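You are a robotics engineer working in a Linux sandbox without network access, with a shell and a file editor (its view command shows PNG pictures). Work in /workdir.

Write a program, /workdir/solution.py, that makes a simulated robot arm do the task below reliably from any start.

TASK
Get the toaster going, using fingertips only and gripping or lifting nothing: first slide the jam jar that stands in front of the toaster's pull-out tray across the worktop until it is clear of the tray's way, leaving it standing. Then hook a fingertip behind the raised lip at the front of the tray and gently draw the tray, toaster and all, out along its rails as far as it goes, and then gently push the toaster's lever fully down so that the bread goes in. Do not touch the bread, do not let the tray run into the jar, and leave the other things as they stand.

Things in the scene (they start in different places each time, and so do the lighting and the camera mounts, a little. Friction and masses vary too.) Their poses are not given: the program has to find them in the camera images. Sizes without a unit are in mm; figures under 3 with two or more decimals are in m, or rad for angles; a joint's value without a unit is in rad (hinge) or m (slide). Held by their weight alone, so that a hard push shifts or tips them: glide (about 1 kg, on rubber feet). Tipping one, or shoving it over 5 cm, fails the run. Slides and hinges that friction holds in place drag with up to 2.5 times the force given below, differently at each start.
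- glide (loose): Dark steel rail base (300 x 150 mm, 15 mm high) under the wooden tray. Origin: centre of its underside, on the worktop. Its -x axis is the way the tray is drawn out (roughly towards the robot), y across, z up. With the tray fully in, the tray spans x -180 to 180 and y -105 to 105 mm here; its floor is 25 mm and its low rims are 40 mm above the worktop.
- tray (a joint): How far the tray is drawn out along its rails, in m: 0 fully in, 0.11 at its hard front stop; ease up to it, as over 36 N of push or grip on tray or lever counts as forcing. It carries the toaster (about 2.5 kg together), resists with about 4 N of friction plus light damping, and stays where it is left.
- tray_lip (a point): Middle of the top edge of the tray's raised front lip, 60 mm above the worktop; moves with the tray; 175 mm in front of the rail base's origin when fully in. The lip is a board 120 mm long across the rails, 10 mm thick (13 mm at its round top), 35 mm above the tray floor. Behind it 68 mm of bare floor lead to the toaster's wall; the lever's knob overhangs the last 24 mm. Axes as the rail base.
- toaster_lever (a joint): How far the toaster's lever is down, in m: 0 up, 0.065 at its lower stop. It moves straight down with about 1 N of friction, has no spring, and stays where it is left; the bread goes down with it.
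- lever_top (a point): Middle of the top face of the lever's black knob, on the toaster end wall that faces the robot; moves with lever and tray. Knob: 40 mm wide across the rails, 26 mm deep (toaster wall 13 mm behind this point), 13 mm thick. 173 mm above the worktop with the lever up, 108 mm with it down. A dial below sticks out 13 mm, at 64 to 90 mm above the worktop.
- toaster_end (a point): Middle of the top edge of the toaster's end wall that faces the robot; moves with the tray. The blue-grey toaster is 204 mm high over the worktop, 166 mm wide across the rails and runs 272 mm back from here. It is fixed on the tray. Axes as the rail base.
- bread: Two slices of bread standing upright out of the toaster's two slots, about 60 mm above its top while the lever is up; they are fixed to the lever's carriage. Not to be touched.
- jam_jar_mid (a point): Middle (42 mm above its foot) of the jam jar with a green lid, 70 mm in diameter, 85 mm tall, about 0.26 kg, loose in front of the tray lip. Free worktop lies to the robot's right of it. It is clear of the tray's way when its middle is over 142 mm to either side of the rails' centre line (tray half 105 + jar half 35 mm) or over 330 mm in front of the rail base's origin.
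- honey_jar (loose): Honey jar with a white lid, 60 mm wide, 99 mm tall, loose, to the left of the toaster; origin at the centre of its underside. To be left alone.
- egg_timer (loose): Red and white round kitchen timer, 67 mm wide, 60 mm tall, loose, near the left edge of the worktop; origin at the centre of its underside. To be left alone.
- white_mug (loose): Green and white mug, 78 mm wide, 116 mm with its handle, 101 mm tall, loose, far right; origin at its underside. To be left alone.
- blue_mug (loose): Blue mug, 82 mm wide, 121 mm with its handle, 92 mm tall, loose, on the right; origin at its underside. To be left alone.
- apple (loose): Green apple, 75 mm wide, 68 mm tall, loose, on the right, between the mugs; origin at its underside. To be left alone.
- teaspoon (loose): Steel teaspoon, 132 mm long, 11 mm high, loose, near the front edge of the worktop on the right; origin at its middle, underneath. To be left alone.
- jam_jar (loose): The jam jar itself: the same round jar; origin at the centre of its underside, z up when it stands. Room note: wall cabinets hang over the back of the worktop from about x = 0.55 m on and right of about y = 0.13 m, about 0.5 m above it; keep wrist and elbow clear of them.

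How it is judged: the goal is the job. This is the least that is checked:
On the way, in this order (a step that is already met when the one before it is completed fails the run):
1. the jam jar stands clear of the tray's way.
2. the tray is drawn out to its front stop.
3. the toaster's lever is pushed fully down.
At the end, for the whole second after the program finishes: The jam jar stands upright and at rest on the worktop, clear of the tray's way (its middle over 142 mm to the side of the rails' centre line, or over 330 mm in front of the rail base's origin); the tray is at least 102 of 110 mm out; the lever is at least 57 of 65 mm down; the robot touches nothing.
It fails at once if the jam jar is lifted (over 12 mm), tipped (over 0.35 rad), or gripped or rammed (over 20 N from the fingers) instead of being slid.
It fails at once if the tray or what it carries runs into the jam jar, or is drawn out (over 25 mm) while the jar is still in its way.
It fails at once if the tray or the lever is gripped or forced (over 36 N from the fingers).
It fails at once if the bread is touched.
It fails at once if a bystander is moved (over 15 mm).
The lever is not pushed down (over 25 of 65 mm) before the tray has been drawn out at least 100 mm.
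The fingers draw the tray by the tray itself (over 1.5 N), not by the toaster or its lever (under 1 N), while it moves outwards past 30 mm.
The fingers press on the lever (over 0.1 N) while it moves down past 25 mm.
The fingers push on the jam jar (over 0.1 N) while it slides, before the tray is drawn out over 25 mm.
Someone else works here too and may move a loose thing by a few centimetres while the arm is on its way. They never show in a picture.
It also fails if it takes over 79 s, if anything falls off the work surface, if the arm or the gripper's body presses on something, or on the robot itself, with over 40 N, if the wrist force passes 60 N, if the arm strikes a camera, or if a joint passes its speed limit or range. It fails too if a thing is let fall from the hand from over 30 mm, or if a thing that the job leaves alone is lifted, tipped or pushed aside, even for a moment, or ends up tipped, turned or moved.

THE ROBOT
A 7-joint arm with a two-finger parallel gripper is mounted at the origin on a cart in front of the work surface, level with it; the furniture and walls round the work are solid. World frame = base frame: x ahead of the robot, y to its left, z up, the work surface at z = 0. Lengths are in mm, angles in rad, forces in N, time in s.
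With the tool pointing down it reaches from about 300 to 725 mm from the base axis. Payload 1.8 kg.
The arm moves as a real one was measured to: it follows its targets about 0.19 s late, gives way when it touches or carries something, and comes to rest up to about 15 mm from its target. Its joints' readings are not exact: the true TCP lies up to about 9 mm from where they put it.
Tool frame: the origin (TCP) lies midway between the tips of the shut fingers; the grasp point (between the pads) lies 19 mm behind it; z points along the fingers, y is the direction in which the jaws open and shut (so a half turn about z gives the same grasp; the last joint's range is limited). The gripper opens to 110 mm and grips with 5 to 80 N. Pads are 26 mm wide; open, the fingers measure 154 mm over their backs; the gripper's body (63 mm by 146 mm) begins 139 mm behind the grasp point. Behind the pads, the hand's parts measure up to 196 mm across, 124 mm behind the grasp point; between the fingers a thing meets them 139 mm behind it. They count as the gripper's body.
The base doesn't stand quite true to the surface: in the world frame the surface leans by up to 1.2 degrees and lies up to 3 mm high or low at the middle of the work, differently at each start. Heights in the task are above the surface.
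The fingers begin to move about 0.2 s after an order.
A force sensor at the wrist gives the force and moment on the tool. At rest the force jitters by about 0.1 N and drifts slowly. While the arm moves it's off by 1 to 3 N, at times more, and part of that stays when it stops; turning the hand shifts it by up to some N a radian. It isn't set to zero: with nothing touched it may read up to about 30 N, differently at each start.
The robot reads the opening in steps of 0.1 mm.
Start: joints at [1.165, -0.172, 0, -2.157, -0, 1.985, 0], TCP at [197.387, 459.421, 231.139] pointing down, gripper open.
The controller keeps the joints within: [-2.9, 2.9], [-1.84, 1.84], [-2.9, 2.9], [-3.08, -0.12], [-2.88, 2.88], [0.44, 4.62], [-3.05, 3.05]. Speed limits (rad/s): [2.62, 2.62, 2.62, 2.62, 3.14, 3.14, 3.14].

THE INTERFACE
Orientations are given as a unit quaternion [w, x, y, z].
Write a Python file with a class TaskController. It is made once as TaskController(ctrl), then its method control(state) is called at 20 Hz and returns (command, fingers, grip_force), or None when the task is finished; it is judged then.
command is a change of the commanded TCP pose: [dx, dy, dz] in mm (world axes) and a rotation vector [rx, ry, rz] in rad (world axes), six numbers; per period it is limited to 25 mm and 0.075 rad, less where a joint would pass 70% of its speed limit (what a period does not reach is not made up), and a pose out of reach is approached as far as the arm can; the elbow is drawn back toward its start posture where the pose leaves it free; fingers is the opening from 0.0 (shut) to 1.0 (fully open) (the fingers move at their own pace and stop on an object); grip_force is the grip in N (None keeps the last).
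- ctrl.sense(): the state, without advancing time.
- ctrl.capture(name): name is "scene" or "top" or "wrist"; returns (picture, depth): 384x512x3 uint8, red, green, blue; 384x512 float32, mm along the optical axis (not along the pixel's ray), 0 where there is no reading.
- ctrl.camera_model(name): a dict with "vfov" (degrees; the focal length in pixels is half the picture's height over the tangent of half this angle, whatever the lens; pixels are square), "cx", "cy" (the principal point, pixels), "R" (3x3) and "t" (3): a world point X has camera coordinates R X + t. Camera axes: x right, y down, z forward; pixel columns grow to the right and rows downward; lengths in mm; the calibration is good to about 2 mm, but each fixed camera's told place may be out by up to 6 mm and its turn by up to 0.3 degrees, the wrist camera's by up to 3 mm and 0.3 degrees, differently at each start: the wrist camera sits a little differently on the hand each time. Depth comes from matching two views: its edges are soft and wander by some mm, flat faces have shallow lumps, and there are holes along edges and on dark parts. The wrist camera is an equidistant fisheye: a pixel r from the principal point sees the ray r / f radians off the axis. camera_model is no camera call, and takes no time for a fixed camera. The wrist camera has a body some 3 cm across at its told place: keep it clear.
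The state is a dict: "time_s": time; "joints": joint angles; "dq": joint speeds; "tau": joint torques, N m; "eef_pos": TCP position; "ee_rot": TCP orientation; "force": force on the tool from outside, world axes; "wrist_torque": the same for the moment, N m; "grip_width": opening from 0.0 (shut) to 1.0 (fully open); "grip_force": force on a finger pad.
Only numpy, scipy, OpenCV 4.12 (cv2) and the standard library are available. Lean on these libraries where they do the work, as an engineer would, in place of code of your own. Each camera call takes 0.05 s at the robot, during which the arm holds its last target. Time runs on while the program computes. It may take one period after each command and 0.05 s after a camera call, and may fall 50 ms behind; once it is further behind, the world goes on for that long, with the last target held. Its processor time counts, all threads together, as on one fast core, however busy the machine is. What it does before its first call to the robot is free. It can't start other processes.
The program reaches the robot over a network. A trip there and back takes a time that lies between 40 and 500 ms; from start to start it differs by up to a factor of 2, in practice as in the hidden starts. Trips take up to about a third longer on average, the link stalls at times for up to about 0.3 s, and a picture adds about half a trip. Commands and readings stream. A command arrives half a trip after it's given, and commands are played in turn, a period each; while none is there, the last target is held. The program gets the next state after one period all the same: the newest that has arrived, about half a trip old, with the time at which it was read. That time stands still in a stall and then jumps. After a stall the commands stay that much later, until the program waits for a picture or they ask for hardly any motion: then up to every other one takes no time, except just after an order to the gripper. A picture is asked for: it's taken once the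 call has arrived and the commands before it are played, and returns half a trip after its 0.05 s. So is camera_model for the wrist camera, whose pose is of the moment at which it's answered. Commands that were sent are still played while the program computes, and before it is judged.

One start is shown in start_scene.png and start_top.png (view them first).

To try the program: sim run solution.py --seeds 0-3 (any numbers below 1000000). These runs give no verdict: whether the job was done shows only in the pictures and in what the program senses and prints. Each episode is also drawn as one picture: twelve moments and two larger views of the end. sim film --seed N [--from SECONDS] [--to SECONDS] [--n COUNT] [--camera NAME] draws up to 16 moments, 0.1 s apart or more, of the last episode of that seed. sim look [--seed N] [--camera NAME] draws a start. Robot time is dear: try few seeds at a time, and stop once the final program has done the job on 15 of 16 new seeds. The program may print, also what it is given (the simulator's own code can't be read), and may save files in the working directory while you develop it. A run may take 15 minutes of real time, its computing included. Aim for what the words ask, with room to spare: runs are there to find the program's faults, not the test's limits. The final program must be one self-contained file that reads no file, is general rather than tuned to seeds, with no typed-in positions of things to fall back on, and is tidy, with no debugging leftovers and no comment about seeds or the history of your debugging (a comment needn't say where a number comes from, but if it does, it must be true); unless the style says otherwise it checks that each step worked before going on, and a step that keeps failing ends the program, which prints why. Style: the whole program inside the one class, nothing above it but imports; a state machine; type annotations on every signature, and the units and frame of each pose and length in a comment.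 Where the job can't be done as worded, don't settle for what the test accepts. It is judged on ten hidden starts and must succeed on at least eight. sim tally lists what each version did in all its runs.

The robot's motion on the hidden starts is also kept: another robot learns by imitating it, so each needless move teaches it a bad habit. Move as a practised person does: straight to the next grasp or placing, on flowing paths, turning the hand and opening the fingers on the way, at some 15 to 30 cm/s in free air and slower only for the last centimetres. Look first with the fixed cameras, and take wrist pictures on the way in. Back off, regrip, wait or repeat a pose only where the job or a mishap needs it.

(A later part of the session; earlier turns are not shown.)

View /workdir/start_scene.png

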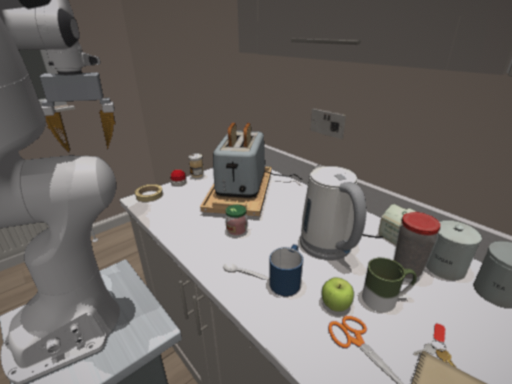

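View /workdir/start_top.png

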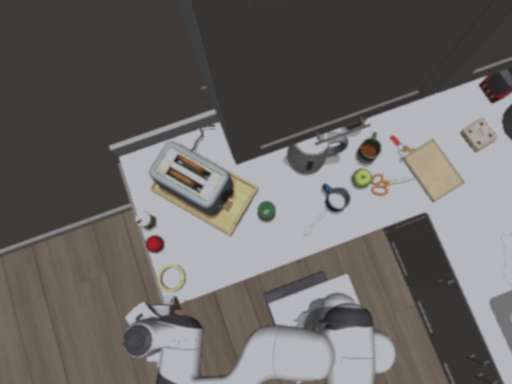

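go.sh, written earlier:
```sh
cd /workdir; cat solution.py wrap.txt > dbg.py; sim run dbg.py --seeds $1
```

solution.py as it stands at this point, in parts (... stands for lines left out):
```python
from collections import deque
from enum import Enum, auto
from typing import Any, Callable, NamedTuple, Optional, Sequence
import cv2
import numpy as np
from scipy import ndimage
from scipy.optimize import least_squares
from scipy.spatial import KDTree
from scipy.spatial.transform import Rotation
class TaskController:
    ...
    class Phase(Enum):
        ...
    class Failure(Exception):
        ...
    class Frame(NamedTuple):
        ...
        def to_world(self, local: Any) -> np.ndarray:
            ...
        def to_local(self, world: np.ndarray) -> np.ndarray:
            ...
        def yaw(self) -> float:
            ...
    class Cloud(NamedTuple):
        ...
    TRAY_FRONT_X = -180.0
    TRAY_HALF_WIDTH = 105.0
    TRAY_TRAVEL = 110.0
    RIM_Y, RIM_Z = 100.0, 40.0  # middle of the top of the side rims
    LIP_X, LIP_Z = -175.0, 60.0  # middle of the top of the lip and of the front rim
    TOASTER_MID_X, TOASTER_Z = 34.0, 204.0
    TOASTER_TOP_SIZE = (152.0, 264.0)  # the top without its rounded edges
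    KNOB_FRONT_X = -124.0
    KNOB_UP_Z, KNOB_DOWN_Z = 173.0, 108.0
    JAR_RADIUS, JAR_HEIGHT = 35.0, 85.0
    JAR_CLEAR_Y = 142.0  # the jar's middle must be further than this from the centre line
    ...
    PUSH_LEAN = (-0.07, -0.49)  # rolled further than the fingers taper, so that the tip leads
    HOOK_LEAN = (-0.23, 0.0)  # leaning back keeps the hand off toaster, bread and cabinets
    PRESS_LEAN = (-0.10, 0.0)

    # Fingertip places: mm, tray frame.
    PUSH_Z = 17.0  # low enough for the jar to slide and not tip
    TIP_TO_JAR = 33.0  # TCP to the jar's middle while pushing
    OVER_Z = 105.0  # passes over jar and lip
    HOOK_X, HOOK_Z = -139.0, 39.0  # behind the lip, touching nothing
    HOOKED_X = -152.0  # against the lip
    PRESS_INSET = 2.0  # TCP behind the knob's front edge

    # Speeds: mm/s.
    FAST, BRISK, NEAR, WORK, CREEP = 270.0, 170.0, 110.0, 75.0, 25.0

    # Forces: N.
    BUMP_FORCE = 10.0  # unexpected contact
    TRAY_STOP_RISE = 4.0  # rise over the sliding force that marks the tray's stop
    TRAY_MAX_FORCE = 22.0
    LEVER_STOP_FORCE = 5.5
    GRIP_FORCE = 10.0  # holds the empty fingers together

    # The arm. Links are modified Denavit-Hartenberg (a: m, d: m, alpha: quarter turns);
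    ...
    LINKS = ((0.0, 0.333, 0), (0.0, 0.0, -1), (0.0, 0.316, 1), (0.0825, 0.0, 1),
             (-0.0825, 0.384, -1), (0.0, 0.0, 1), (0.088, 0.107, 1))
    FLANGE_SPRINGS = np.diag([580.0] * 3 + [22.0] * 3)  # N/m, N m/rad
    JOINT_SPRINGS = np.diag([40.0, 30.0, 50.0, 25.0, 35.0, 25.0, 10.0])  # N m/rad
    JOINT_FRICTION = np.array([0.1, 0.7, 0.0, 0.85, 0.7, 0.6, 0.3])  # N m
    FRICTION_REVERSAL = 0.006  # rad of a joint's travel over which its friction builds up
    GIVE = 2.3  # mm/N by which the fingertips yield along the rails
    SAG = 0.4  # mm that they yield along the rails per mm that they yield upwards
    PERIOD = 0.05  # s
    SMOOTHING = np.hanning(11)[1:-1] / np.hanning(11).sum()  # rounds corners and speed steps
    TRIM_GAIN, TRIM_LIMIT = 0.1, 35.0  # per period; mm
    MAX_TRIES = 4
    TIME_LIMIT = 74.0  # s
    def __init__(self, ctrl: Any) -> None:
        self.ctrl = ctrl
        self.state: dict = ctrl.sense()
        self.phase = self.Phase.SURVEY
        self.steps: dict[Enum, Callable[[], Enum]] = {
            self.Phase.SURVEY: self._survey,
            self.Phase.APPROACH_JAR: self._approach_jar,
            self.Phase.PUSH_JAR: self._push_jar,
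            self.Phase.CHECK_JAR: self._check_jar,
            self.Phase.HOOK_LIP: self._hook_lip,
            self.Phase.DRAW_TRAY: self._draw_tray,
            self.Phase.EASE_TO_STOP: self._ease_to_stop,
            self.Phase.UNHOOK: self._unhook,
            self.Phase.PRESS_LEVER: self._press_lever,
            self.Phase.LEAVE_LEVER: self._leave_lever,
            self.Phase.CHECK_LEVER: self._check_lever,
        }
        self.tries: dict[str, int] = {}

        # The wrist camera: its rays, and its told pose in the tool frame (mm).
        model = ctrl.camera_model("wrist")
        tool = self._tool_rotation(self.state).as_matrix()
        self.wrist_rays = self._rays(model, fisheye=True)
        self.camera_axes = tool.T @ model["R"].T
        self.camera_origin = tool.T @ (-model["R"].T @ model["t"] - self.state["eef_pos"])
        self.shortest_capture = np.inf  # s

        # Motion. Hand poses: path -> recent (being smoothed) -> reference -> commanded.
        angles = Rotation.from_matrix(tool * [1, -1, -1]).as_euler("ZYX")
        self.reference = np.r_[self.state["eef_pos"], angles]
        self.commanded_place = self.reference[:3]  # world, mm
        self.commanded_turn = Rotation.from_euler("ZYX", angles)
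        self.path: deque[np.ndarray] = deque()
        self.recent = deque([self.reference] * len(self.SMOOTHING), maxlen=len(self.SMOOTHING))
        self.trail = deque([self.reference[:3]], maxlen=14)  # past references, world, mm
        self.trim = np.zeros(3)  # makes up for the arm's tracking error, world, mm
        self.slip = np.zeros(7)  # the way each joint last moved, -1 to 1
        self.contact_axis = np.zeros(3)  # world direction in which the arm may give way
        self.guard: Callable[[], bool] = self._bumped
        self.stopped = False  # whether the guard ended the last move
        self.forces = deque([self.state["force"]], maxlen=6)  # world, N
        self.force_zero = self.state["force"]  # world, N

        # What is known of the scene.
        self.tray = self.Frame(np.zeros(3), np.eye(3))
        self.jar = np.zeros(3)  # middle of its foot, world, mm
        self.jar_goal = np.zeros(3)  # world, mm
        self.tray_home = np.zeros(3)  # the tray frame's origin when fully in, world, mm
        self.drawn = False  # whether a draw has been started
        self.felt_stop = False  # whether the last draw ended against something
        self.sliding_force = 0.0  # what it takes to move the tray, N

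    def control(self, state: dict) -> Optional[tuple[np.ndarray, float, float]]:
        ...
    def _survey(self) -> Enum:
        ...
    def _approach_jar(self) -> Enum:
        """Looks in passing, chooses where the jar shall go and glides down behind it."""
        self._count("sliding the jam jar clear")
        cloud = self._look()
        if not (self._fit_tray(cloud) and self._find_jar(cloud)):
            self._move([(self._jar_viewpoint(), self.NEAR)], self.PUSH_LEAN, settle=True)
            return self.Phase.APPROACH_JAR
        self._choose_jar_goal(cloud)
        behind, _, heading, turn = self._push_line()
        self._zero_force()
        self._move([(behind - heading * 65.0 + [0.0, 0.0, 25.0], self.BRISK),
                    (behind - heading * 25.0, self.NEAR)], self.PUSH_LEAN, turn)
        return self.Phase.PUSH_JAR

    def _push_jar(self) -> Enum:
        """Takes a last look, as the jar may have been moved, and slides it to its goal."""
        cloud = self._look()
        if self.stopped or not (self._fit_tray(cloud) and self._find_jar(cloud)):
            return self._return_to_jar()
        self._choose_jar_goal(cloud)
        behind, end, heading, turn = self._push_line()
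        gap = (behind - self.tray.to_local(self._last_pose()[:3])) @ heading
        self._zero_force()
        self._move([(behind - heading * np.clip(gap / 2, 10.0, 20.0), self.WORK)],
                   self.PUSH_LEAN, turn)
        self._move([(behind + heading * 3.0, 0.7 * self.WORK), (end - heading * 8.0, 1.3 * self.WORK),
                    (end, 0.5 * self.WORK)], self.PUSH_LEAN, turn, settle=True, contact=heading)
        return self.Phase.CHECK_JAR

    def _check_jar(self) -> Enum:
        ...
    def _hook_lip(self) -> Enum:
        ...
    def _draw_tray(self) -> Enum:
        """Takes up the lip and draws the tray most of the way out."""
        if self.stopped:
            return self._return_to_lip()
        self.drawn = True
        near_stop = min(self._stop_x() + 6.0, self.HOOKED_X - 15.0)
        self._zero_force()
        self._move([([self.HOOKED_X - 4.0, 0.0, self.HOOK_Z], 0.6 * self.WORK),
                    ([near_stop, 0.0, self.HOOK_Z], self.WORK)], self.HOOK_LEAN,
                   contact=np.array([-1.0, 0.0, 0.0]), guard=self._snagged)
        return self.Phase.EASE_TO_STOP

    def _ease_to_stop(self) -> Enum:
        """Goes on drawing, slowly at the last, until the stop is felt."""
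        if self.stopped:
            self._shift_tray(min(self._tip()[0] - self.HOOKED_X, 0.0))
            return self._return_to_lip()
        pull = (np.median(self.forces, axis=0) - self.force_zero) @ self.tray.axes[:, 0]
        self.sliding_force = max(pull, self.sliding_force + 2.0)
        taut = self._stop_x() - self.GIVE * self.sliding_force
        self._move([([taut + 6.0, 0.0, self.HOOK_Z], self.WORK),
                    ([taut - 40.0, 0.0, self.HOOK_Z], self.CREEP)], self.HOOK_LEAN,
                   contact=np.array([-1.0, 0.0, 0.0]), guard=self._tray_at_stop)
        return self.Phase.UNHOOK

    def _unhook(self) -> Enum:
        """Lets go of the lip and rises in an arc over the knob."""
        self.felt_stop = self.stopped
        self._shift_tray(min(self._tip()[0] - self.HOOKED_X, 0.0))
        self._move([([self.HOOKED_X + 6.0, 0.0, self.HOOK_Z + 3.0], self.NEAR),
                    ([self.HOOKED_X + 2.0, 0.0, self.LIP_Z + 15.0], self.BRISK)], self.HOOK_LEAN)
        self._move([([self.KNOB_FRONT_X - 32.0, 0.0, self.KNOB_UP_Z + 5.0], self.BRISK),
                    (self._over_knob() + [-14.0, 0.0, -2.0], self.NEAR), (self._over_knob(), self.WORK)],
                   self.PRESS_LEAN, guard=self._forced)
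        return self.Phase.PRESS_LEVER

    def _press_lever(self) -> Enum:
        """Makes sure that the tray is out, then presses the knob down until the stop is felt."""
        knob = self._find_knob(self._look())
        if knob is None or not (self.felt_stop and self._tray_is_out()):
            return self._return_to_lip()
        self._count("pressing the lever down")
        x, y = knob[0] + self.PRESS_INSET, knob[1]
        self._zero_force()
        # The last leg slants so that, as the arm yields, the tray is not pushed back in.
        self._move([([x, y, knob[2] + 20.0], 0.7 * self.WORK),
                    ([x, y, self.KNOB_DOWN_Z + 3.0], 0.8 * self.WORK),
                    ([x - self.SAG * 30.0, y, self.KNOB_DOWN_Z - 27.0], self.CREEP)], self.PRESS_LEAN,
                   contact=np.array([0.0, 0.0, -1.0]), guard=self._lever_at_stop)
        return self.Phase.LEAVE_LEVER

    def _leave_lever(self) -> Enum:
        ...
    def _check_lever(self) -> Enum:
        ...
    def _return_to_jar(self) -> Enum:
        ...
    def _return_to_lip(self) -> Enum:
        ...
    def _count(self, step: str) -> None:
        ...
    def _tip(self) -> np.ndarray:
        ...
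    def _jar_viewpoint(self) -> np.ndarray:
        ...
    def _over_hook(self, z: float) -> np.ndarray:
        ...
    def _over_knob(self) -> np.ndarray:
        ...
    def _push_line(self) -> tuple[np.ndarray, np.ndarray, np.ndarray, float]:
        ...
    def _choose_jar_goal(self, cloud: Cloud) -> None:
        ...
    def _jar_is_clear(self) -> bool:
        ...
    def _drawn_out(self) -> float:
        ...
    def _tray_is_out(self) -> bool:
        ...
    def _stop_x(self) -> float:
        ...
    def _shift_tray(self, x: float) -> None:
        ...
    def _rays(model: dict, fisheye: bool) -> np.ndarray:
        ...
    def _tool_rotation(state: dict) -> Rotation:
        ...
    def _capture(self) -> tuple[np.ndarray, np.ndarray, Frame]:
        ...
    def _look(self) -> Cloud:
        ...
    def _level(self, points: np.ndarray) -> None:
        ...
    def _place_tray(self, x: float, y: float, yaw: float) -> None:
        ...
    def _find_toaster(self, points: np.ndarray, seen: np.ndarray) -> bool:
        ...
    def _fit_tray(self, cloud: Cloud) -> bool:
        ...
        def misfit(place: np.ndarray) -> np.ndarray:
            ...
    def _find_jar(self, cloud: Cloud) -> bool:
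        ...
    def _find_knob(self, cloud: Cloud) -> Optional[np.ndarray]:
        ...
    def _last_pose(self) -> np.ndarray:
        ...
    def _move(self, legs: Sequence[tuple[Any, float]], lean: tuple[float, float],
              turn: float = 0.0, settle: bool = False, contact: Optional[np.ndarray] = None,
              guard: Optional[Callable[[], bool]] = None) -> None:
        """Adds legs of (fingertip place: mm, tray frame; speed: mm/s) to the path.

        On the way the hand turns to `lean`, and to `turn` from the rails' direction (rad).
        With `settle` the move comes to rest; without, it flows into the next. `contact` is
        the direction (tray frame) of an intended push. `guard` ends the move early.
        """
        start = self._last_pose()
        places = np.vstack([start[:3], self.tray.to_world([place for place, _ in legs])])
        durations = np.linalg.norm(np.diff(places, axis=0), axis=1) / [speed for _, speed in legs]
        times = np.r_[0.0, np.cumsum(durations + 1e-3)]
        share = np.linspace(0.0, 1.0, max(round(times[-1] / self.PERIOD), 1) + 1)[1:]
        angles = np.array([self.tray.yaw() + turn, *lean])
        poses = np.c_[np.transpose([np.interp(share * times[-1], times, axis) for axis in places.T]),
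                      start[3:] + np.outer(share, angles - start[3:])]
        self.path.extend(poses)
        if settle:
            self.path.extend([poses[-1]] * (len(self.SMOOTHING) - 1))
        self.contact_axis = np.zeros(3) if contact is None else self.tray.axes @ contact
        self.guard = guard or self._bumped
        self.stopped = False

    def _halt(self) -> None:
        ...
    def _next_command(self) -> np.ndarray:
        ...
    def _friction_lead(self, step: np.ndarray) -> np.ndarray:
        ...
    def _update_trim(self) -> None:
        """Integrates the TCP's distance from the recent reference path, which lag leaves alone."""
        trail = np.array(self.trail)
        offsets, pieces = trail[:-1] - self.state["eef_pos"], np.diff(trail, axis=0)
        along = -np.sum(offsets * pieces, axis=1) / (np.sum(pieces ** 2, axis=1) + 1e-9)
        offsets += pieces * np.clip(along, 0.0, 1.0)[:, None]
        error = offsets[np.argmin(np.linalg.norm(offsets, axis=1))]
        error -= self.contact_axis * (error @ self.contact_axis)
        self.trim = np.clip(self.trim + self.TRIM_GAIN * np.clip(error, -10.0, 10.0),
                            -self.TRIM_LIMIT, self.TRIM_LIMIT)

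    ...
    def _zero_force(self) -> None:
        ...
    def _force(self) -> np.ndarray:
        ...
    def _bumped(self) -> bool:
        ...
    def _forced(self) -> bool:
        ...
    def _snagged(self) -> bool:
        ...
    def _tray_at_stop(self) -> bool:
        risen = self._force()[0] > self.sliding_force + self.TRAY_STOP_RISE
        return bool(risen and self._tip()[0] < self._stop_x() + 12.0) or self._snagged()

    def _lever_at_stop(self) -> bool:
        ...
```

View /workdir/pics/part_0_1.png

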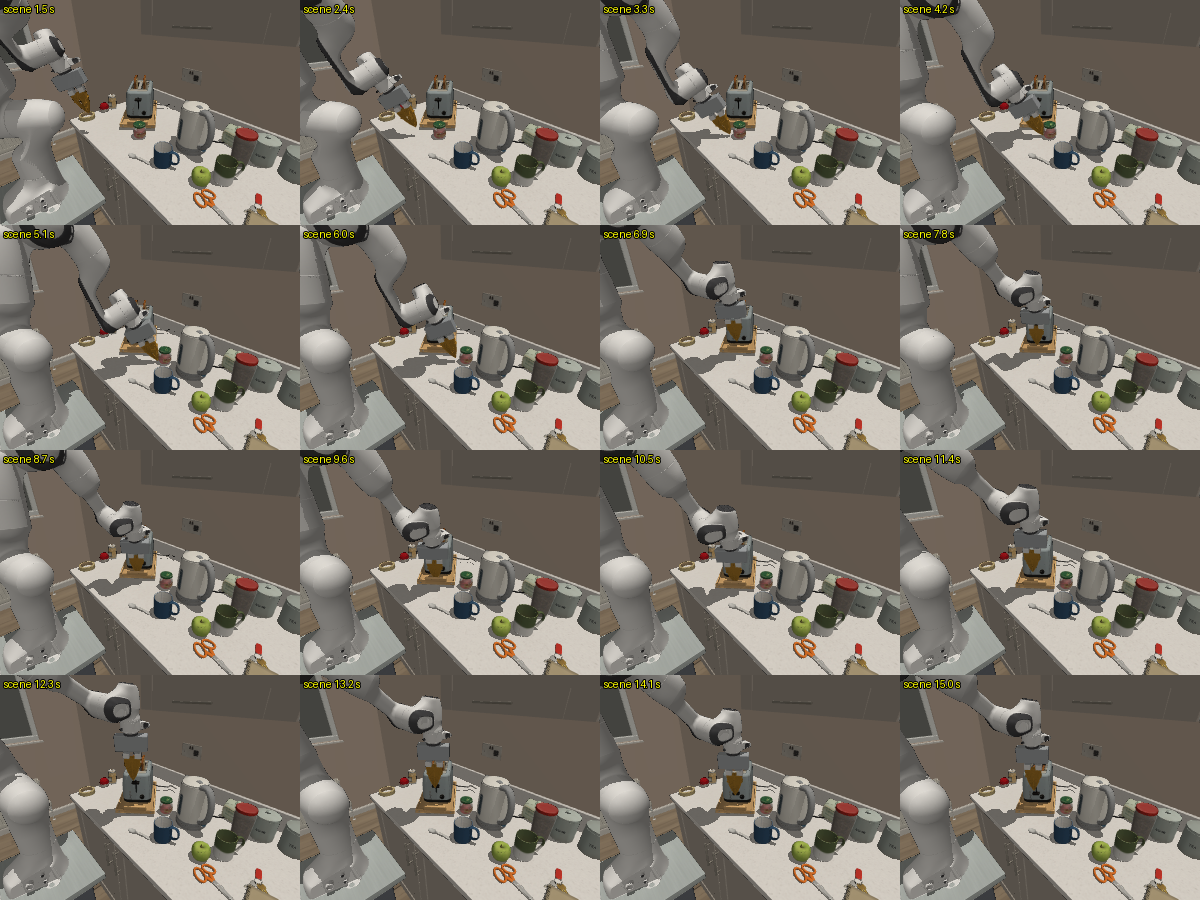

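```bash
cd /workdir; cat > ed.py <<'E'
s=open('solution.py').read()
def rep(a,b,n=1):
    global s
    assert s.count(a)==n,(s.count(a),a)
    s=s.replace(a,b)
def between(a,b,new):
    global s
    i=s.index(a);j=s.index(b,i);s=s[:i]+new+s[j:]
def save(): open('solution.py','w').write(s)
E
python3 - <<'E'
from ed import *
rep("HOOKED_X = -152.0","HOOKED_X = -150.0")
rep("taut + 6.0","taut + 13.0");rep("taut - 40.0","taut - 35.0")
rep("self._stop_x() + 6.0, self.HOOKED_X - 15.0","self._stop_x() + 8.0, self.HOOKED_X - 15.0")
rep("self._stop_x() + 12.0","self._stop_x() + 16.0")
rep(", settle=True, contact=heading)",", settle=True)")
rep(",\n                   contact=np.array([-1.0, 0.0, 0.0]), guard",", guard",2)
rep("                   contact=np.array([0.0, 0.0, -1.0]), guard","                   guard")
rep(", contact: Optional[np.ndarray] = None,",",")
rep(""" `contact` is
        the direction (tray frame) of an intended push. `guard` ends the move early.""","""
        `guard` ends the move early; by default any unexpected contact does.""")
rep("        self.contact_axis = np.zeros(3) if contact is None else self.tray.axes @ contact\n","")
rep("        self.contact_axis = np.zeros(3)  # world direction in which the arm may give way\n","")
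rep("        error -= self.contact_axis * (error @ self.contact_axis)\n","""        force = self.state["force"] - self.force_zero
        if np.linalg.norm(force) > self.TOUCH_FORCE:  # let the arm give way to what it touches
            error -= force * (error @ force) / (force @ force)
""")
rep("    BUMP_FORCE = 10.0","    TOUCH_FORCE = 3.5  # more than the sensor errs by in motion\n    BUMP_FORCE = 10.0")
rep("self.HOOK_Z + 3.0], self.NEAR)","self.HOOK_Z + 3.0], self.BRISK)")
rep("[x, y, self.KNOB_DOWN_Z + 3.0]","[x, y, self.KNOB_DOWN_Z + 6.0]")
rep("self.KNOB_DOWN_Z - 27.0]","self.KNOB_DOWN_Z - 24.0]")
save()
E
sh go.sh 2-5
```

```text
seed 2: ran (17.22 s)
  peaks (forces smoothed over 0.04 s; joint_speed as a share of its limit): {'wrist_N': 13.13, 'joint_speed': 0.31}
  printed:
     0.03 SURVEY      ->APPROACH_JAR      tip [-265.9  411.6  225.7] lip [504.  171.6  63.6] 33.9 jar [473.4 114.2] [-233.2  -31.1] goal [-689.7  138.4] out 0.0 trim [0. 0. 0.]
     1.43 APPROACH_JAR->PUSH_JAR          tip [-251.2  204.3  138.9] lip [509.5 171.8  69.8] 33.6 jar [476.1 112.7] [-237.6  -30.3] goal [-237.6 -170. ] out 0.0 trim [-3.7 -4.1  1.4]
     2.51 PUSH_JAR    ->CHECK_JAR         tip [-235.    53.    36.9] lip [506.4 175.4  65.9] 34.8 jar [472. 115.] [-239.5  -30. ] goal [-239.5 -170. ] out 0.0 trim [-1.2  0.7 -2.4]
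     4.97 CHECK_JAR   ->HOOK_LIP          tip [-236.1 -133.4   17.7] lip [504.3 172.5  63.8] 35.3 jar [549.6  -1.5] [-240.1 -168. ] goal [-237.3 -168.2] out 0.0 trim [-1.   0.2 -1.2]
     6.60 HOOK_LIP    ->DRAW_TRAY         tip [-183.9  -14.   107.9] lip [506.9 171.4  63.8] 34.9 jar [549.   -6.1] [-243.3 -169.5] goal [-237.3 -166.2] out 0.0 trim [-8.8 -3.5  0.5]
     7.53 DRAW_TRAY   ->EASE_TO_STOP      tip [-152.5   -2.5   74.4] lip [506.9 171.4  63.8] 34.9 jar [549.   -6.1] [-243.3 -169.5] goal [-237.3 -166.2] out 0.0 trim [-1.2 -3.   2.1]
     9.18 EASE_TO_STOP->UNHOOK            tip [-189.4   -2.5   45.2] lip [506.9 171.4  63.8] 34.9 jar [549.   -6.1] [-243.3 -169.5] goal [-237.3 -166.2] out 0.0 trim [-3.1  4.2 -5.1]
    11.07 UNHOOK      ->PRESS_LEVER  STOP tip [-150.    -0.4   45.9] lip [414.5 107.   61.6] 34.9 jar [549.   -6.1] [-130.6 -169.5] goal [-124.7 -166.2] out 112.7 trim [ -5.1   4.1 -12.1]
          knob [-124.    -5.3  173.3]
    12.63 PRESS_LEVER ->LEAVE_LEVER       tip [-149.6   -2.7  182.2] lip [411.3 105.5  56.8] 34.9 jar [549.   -6.1] [-126.8 -169.6] goal [-120.9 -166.3] out 116.4 trim [ -2.6  -5.3 -12.6]
    14.83 LEAVE_LEVER ->CHECK_LEVER  STOP tip [-122.    -6.8  112.7] lip [411.3 105.5  56.8] 34.9 jar [549.   -6.1] [-126.8 -169.6] goal [-120.9 -166.3] out 116.4 trim [-1.4  3.4 -9.4]
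          knob [-124.    -5.4  108.1]
    The jam jar is aside, the tray is out and the lever is down.
    15.78 CHECK_LEVER ->DONE              tip [-138.    -2.3  146.9] lip [410.6 105.1  62. ] 34.9 jar [549.   -6.1] [-126.  -169.6] goal [-120.1 -166.3] out 117.2 trim [-1.9  3.  -9.8]
    key 617
      maxF before CHECK_JAR 1.7  maxF before DRAW_TRAY 1.4  maxF before EASE_TO_STOP 12.5  maxF before UNHOOK 12.3  maxF before LEAVE_LEVER 1.9  maxF before PRESS_LEVER 13.5  maxF before CHECK_LEVER 15.8
seed 3: ran (17.61 s)
  peaks (forces smoothed over 0.04 s; joint_speed as a share of its limit): {'wrist_N': 12.03, 'joint_speed': 0.39}
  printed:
     0.03 SURVEY      ->APPROACH_JAR      tip [-199.4  439.2  236.4] lip [508.6 145.9  60.1] 41.3 jar [450.1  94.6] [-253.5    0.7] goal [-654.1  226.4] out 0.0 trim [0. 0. 0.]
     1.30 APPROACH_JAR->PUSH_JAR          tip [-255.3  234.   138.2] lip [516.  154.5  68.4] 40.6 jar [464.4 105.3] [-248.5   -2.3] goal [-248.5 -170. ] out 0.0 trim [-5.5 -4.7  2.6]
     2.38 PUSH_JAR    ->CHECK_JAR         tip [-254.    82.8   37.3] lip [512.9 158.8  64.4] 41.6 jar [461.7 108.3] [-248.7   -3. ] goal [-248.7 -170. ] out 0.0 trim [-1.2  2.5 -1.9]
     5.12 CHECK_JAR   ->HOOK_LIP          tip [-245.6 -134.3   17.4] lip [511.3 155.4  62.4] 41.7 jar [571.5 -16. ] [-245.7 -167. ] goal [-245.4 -168.2] out 0.0 trim [-1.4  0.5 -1.6]
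     6.64 HOOK_LIP    ->DRAW_TRAY         tip [-182.8  -11.4  106.3] lip [514.9 154.1  63.6] 41.7 jar [575.2 -18. ] [-246.  -167.6] goal [-247.1 -164.8] out 0.0 trim [-7.8 -2.8 -0.4]
     7.57 DRAW_TRAY   ->EASE_TO_STOP      tip [-153.2   -0.6   74.2] lip [514.9 154.1  63.6] 41.7 jar [575.2 -18. ] [-246.  -167.6] goal [-247.1 -164.8] out 0.0 trim [-2.1 -1.5  1.5]
     9.22 EASE_TO_STOP->UNHOOK            tip [-194.    -3.1   41.9] lip [514.9 154.1  63.6] 41.7 jar [575.2 -18. ] [-246.  -167.6] goal [-247.1 -164.8] out 0.0 trim [-2.9  4.7 -0.6]
    10.82 UNHOOK      ->PRESS_LEVER  STOP tip [-150.    -2.7   41.9] lip [429.9  78.3  60.8] 41.7 jar [575.2 -18. ] [-132.  -167.6] goal [-133.2 -164.8] out 114.0 trim [-3.6  5.  -4.5]
          knob [-124.    -6.4  172.8]
    12.28 PRESS_LEVER ->LEAVE_LEVER       tip [-154.5   -2.1  190.4] lip [430.1  79.2  56.1] 41.7 jar [575.2 -18. ] [-132.3 -167.7] goal [-133.4 -164.8] out 113.7 trim [-3.8 -5.6 -4.3]
    14.87 LEAVE_LEVER ->CHECK_LEVER  STOP tip [-121.6   -6.8  110. ] lip [430.1  79.2  56.1] 41.7 jar [575.2 -18. ] [-132.3 -167.7] goal [-133.4 -164.8] out 113.7 trim [-2.4  4.4 -1.4]
          knob [-124.    -6.3  107.9]
    The jam jar is aside, the tray is out and the lever is down.
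    15.81 CHECK_LEVER ->DONE              tip [-144.2   -3.1  154.5] lip [430.1  79.4  60.9] 41.7 jar [575.2 -18. ] [-132.3 -167.7] goal [-133.5 -164.8] out 113.6 trim [-6.1  0.9 -2.5]
    key 5278
      maxF before CHECK_JAR 1.5  maxF before DRAW_TRAY 1.4  maxF before EASE_TO_STOP 7.1  maxF before UNHOOK 6.3  maxF before LEAVE_LEVER 2.8  maxF before PRESS_LEVER 12.2  maxF before CHECK_LEVER 8.2
seed 4: ran (37.28 s)
  peaks (forces smoothed over 0.04 s; joint_speed as a share of its limit): {'wrist_N': 12.05, 'joint_speed': 0.33}
  printed:
     0.03 SURVEY      ->APPROACH_JAR      tip [-253.9  439.3  231.7] lip [526.1 159.1  57.1] 37.6 jar [469.7 115.9] [-245.2   -0.2] goal [-688.2  194.4] out 0.0 trim [0. 0. 0.]
     1.26 APPROACH_JAR->PUSH_JAR          tip [-263.   245.6  134.3] lip [541.5 162.4  70.8] 38.0 jar [488.6 120.6] [-242.8    0.3] goal [-242.8 -170. ] out 0.0 trim [-4.5 -4.6  1.6]
     2.33 PUSH_JAR    ->CHECK_JAR         tip [-243.5   83.9   37.1] lip [538.4 166.   66.7] 38.7 jar [486.  122.5] [-243.3   -1. ] goal [-243.3 -170. ] out 0.0 trim [-0.8  1.4 -2.5]
     5.11 CHECK_JAR   ->HOOK_LIP          tip [-241.1 -134.5   18.6] lip [536.3 161.4  64.1] 39.2 jar [593.1 -10.8] [-239.7 -169. ] goal [-240.1 -167.1] out 0.0 trim [-1.6 -0.6 -0.9]
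     6.90 HOOK_LIP    ->DRAW_TRAY         tip [-184.4  -15.7  106.9] lip [539.6 160.1  65. ] 38.6 jar [595.7 -11.2] [-237.6 -168.3] goal [-239.8 -164.4] out 0.0 trim [-8.2 -3.4  0.1]
     7.83 DRAW_TRAY   ->EASE_TO_STOP      tip [-153.2   -1.6   72.5] lip [539.6 160.1  65. ] 38.6 jar [595.7 -11.2] [-237.6 -168.3] goal [-239.8 -164.4] out 0.0 trim [-2.  -1.5  1.7]
     9.48 EASE_TO_STOP->UNHOOK            tip [-188.8   -3.    46.1] lip [539.6 160.1  65. ] 38.6 jar [595.7 -11.2] [-237.6 -168.3] goal [-239.8 -164.4] out 0.0 trim [-3.3  5.3 -5.3]
    11.63 UNHOOK      ->PRESS_LEVER       tip [-150.    -0.6   46.1] lip [447.5  86.6  65.8] 38.6 jar [595.7 -11.2] [-119.8 -168.3] goal [-122.  -164.4] out 117.8 trim [ -4.4   8.  -11.4]
          knob [-124.    -3.3  172.7]
    13.18 PRESS_LEVER ->HOOK_LIP          tip [-148.9   -1.3  182.7] lip [444.1  84.4  63.6] 38.6 jar [595.7 -11.2] [-115.5 -168.3] goal [-117.7 -164.4] out 122.2 trim [-3.6 -4.5 -9.7]
    14.90 HOOK_LIP    ->DRAW_TRAY         tip [-161.4    1.2   98.1] lip [445.   86.3  66.1] 38.2 jar [593.3 -15.6] [-120.7 -171. ] goal [-118.3 -165. ] out 120.3 trim [-4.3  1.1 -3.4]
    15.93 DRAW_TRAY   ->EASE_TO_STOP      tip [-147.4    2.    69.8] lip [445.   86.3  66.1] 38.2 jar [593.3 -15.6] [-120.7 -171. ] goal [-118.3 -165. ] out 120.3 trim [2.9 2.9 0.2]
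    16.43 EASE_TO_STOP->UNHOOK            tip [-141.2    0.1   41.5] lip [445.   86.3  66.1] 38.2 jar [593.3 -15.6] [-120.7 -171. ] goal [-118.3 -165. ] out 120.3 trim [4.4 2.5 0.3]
    18.52 UNHOOK      ->PRESS_LEVER       tip [-150.    -2.4   46.5] lip [438.3  81.   66.3] 38.2 jar [593.3 -15.6] [-112.1 -171. ] goal [-109.7 -165. ] out 128.9 trim [ -5.8   4.1 -10. ]
          knob [-124.    -5.8  172.8]
    20.02 PRESS_LEVER ->HOOK_LIP          tip [-149.    -0.4  185. ] lip [435.9  79.3  61.5] 38.2 jar [593.3 -15.6] [-109.4 -171. ] goal [-107.  -165.1] out 131.6 trim [ -3.   -4.9 -10.8]
    21.77 HOOK_LIP    ->DRAW_TRAY         tip [-160.2    4.6   95.4] lip [438.4  77.7  66.8] 38.6 jar [592.7 -15.3] [-111.8 -168.2] goal [-109.  -162.9] out 130.8 trim [-4.1  1.3 -3.9]
    22.75 DRAW_TRAY   ->EASE_TO_STOP      tip [-146.5    1.    71.4] lip [438.4  77.7  66.8] 38.6 jar [592.7 -15.3] [-111.8 -168.2] goal [-109.  -162.9] out 130.8 trim [ 2.5  2.3 -0. ]
    23.24 EASE_TO_STOP->UNHOOK            tip [-143.1    0.6   38.6] lip [438.4  77.7  66.8] 38.6 jar [592.7 -15.3] [-111.8 -168.2] goal [-109.  -162.9] out 130.8 trim [ 3.4  1.8 -0. ]
    25.44 UNHOOK      ->PRESS_LEVER       tip [-150.    -0.8   45.1] lip [434.1  74.2  66.9] 38.6 jar [592.7 -15.3] [-106.2 -168.2] goal [-103.5 -162.9] out 136.4 trim [-3.4  2.8 -7.7]
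          knob [-124.    -6.7  172.7]
    26.95 PRESS_LEVER ->HOOK_LIP          tip [-149.3   -0.9  186. ] lip [431.5  72.4  63.5] 38.6 jar [592.7 -15.3] [-103.1 -168.2] goal [-100.3 -162.9] out 139.5 trim [-3.5 -4.9 -8.3]
    28.68 HOOK_LIP    ->DRAW_TRAY         tip [-160.1    5.8   98.1] lip [435.2  69.9  67.9] 39.3 jar [592.1 -16.6] [-107.6 -165.6] goal [-103.5 -159.7] out 138.4 trim [-4.2  1.3 -2.4]
    29.71 DRAW_TRAY   ->EASE_TO_STOP      tip [-147.3    1.2   73. ] lip [435.2  69.9  67.9] 39.3 jar [592.1 -16.6] [-107.6 -165.6] goal [-103.5 -159.7] out 138.4 trim [1.7 2.1 0.5]
    30.20 EASE_TO_STOP->UNHOOK            tip [-143.7    1.    39.1] lip [435.2  69.9  67.9] 39.3 jar [592.1 -16.6] [-107.6 -165.6] goal [-103.5 -159.7] out 138.4 trim [3.2 1.7 0.5]
    32.41 UNHOOK      ->PRESS_LEVER       tip [-150.     0.    44.3] lip [431.9  67.2  67.9] 39.3 jar [592.1 -16.6] [-103.3 -165.6] goal [ -99.2 -159.7] out 142.6 trim [-1.7  1.9 -5.5]
          knob [-124.    -7.3  172.7]
    33.84 PRESS_LEVER ->HOOK_LIP          tip [-144.7   -0.8  194. ] lip [429.1  65.2  66.4] 39.3 jar [592.1 -16.6] [ -99.8 -165.6] goal [ -95.7 -159.7] out 146.1 trim [-3.9 -4.1 -7. ]
    Gave up in HOOK_LIP: hooking the tray and drawing it to its stop failed 4 times.
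    key 12962
      maxF before CHECK_JAR 1.9  maxF before DRAW_TRAY 1.1  maxF before EASE_TO_STOP 12.1  maxF before UNHOOK 11.9  maxF before PRESS_LEVER 12.1
seed 5: ran (37.74 s)
  peaks (forces smoothed over 0.04 s; joint_speed as a share of its limit): {'wrist_N': 12.35, 'joint_speed': 0.27}
  printed:
     0.02 SURVEY      ->APPROACH_JAR      tip [-295.   395.3  232.4] lip [527.8 214.4  55. ] 36.3 jar [475.7 161.4] [-248.6  -12.8] goal [-727.6  138.6] out 0.0 trim [0. 0. 0.]
     1.18 APPROACH_JAR->PUSH_JAR          tip [-279.4  200.9  128.2] lip [533.3 249.8  68.1] 39.8 jar [481.4 193.4] [-251.8  -12.6] goal [-251.8 -170. ] out 0.0 trim [-3.  -3.4  0.2]
     2.27 PUSH_JAR    ->CHECK_JAR         tip [-243.6   86.3   25.7] lip [534.3 227.7  75.7] 37.3 jar [480.4 174.3] [-252.1  -10.2] goal [-252.1 -170. ] out 0.0 trim [ 3.5  4.7 -0.9]
     5.43 CHECK_JAR   ->HOOK_LIP          tip [-249.8 -125.    25.9] lip [540.3 220.1  64.7] 37.1 jar [583.5  53.9] [-242.3 -158.8] goal [-251.  -160.4] out 0.0 trim [-0.8  2.5 -1.9]
     6.98 HOOK_LIP    ->DRAW_TRAY         tip [-181.9   -8.9  110.3] lip [543.5 219.4  64.3] 37.2 jar [584.6  52.1] [-244.8 -158.5] goal [-253.3 -158. ] out 0.0 trim [-7.6 -2.5  1.7]
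     7.92 DRAW_TRAY   ->EASE_TO_STOP      tip [-152.7   -4.1   74.1] lip [543.5 219.4  64.3] 37.2 jar [584.6  52.1] [-244.8 -158.5] goal [-253.3 -158. ] out 0.0 trim [-1.3 -0.8  1.9]
     9.57 EASE_TO_STOP->UNHOOK            tip [-182.3   -1.8   45.2] lip [543.5 219.4  64.3] 37.2 jar [584.6  52.1] [-244.8 -158.5] goal [-253.3 -158. ] out 0.0 trim [-2.3  4.9 -2.9]
    11.68 UNHOOK      ->PRESS_LEVER       tip [-150.    -1.9   45.9] lip [450.  148.5  62. ] 37.2 jar [584.6  52.1] [-127.4 -158.5] goal [-135.9 -158. ] out 117.4 trim [-3.4  4.8 -7.8]
          knob [-124.    -9.6  173.7]
    13.22 PRESS_LEVER ->HOOK_LIP          tip [-148.4   -3.5  189. ] lip [448.7 148.5  62.9] 37.2 jar [584.6  52.1] [-126.  -158.5] goal [-134.6 -158.1] out 118.8 trim [ -3.1  -4.6 -10.6]
    15.13 HOOK_LIP    ->DRAW_TRAY         tip [-160.4    6.2   99.4] lip [452.6 145.2  63.4] 37.5 jar [584.6  46.2] [-131.4 -158.8] goal [-136.4 -153.6] out 117.7 trim [-3.8  0.9 -4.6]
    16.16 DRAW_TRAY   ->EASE_TO_STOP      tip [-148.1    0.1   80.3] lip [452.6 145.2  63.4] 37.5 jar [584.6  46.2] [-131.4 -158.8] goal [-136.4 -153.6] out 117.7 trim [ 3.6  3.  -0.3]
    16.66 EASE_TO_STOP->UNHOOK            tip [-139.8   -1.3   43. ] lip [452.6 145.2  63.4] 37.5 jar [584.6  46.2] [-131.4 -158.8] goal [-136.4 -153.6] out 117.7 trim [ 2.   2.6 -0.7]
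    18.77 UNHOOK      ->PRESS_LEVER       tip [-150.    -2.5   47.4] lip [445.9 140.1  63.3] 37.5 jar [584.6  46.2] [-123.  -158.8] goal [-128.  -153.6] out 126.0 trim [-7.4  0.7 -9.9]
          knob [-124.    -7.2  173.8]
    20.30 PRESS_LEVER ->HOOK_LIP          tip [-150.4   -1.7  188.8] lip [447.1 141.4  62.3] 37.5 jar [584.6  46.2] [-124.6 -158.8] goal [-129.7 -153.6] out 124.4 trim [ -2.6  -4.4 -13. ]
    22.20 HOOK_LIP    ->DRAW_TRAY         tip [-158.8    4.8   97.7] lip [449.4 138.5  62.9] 38.0 jar [584.9  47.8] [-125.  -154.7] goal [-131.2 -150.6] out 124.3 trim [-3.3  1.2 -6.2]
    23.22 DRAW_TRAY   ->EASE_TO_STOP      tip [-147.2    0.2   70.9] lip [449.4 138.5  62.9] 38.0 jar [584.9  47.8] [-125.  -154.7] goal [-131.2 -150.6] out 124.3 trim [ 3.2  2.8 -1.4]
    23.71 EASE_TO_STOP->UNHOOK            tip [-140.6   -1.    40.7] lip [449.4 138.5  62.9] 38.0 jar [584.9  47.8] [-125.  -154.7] goal [-131.2 -150.6] out 124.3 trim [ 3.   3.  -1.4]
    25.87 UNHOOK      ->PRESS_LEVER       tip [-150.    -1.5   46.2] lip [443.2 133.6  62.8] 38.0 jar [584.9  47.8] [-117.1 -154.7] goal [-123.3 -150.6] out 132.2 trim [-6.4  0.8 -8.5]
          knob [-124.    -7.8  173.7]
    27.37 PRESS_LEVER ->HOOK_LIP          tip [-145.9   -1.9  193.3] lip [442.6 133.5  61.5] 38.0 jar [584.9  47.8] [-116.5 -154.7] goal [-122.7 -150.6] out 132.9 trim [ -2.8  -4.3 -10.6]
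    29.32 HOOK_LIP    ->DRAW_TRAY         tip [-160.5    5.1   98.3] lip [446.3 131.4  62.9] 38.7 jar [582.4  45.8] [-123.  -151.7] goal [-126.  -147.4] out 131.3 trim [-3.6  1.  -4.5]
    30.35 DRAW_TRAY   ->EASE_TO_STOP      tip [-145.7    0.1   73. ] lip [446.3 131.4  62.9] 38.7 jar [582.4  45.8] [-123.  -151.7] goal [-126.  -147.4] out 131.3 trim [ 2.2  2.6 -0.4]
    30.86 EASE_TO_STOP->UNHOOK            tip [-141.4   -0.9   38.7] lip [446.3 131.4  62.9] 38.7 jar [582.4  45.8] [-123.  -151.7] goal [-126.  -147.4] out 131.3 trim [ 1.3  2.1 -0.5]
    33.01 UNHOOK      ->PRESS_LEVER       tip [-150.    -0.6   45.3] lip [441.4 127.5  62.8] 38.7 jar [582.4  45.8] [-116.7 -151.7] goal [-119.7 -147.4] out 137.5 trim [-4.9  2.  -7.8]
          knob [-124.    -6.4  173.8]
    34.51 PRESS_LEVER ->HOOK_LIP          tip [-148.6   -1.3  191.5] lip [441.7 128.1  62. ] 38.7 jar [582.4  45.8] [-117.3 -151.7] goal [-120.3 -147.5] out 137.0 trim [-3.1 -4.1 -9.5]
    Gave up in HOOK_LIP: hooking the tray and drawing it to its stop failed 4 times.
    key 2722
      maxF before CHECK_JAR 2.3  maxF before DRAW_TRAY 1.2  maxF before EASE_TO_STOP 8.4  maxF before UNHOOK 11.8  maxF before PRESS_LEVER 12.8
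seed 2 drawn, picture: /workdir/pics/film_14_2.png
seed 3 drawn, picture: /workdir/pics/film_14_3.png
seed 4 drawn, picture: /workdir/pics/film_14_4.png
seed 5 drawn, picture: /workdir/pics/film_14_5.png
4 run
```

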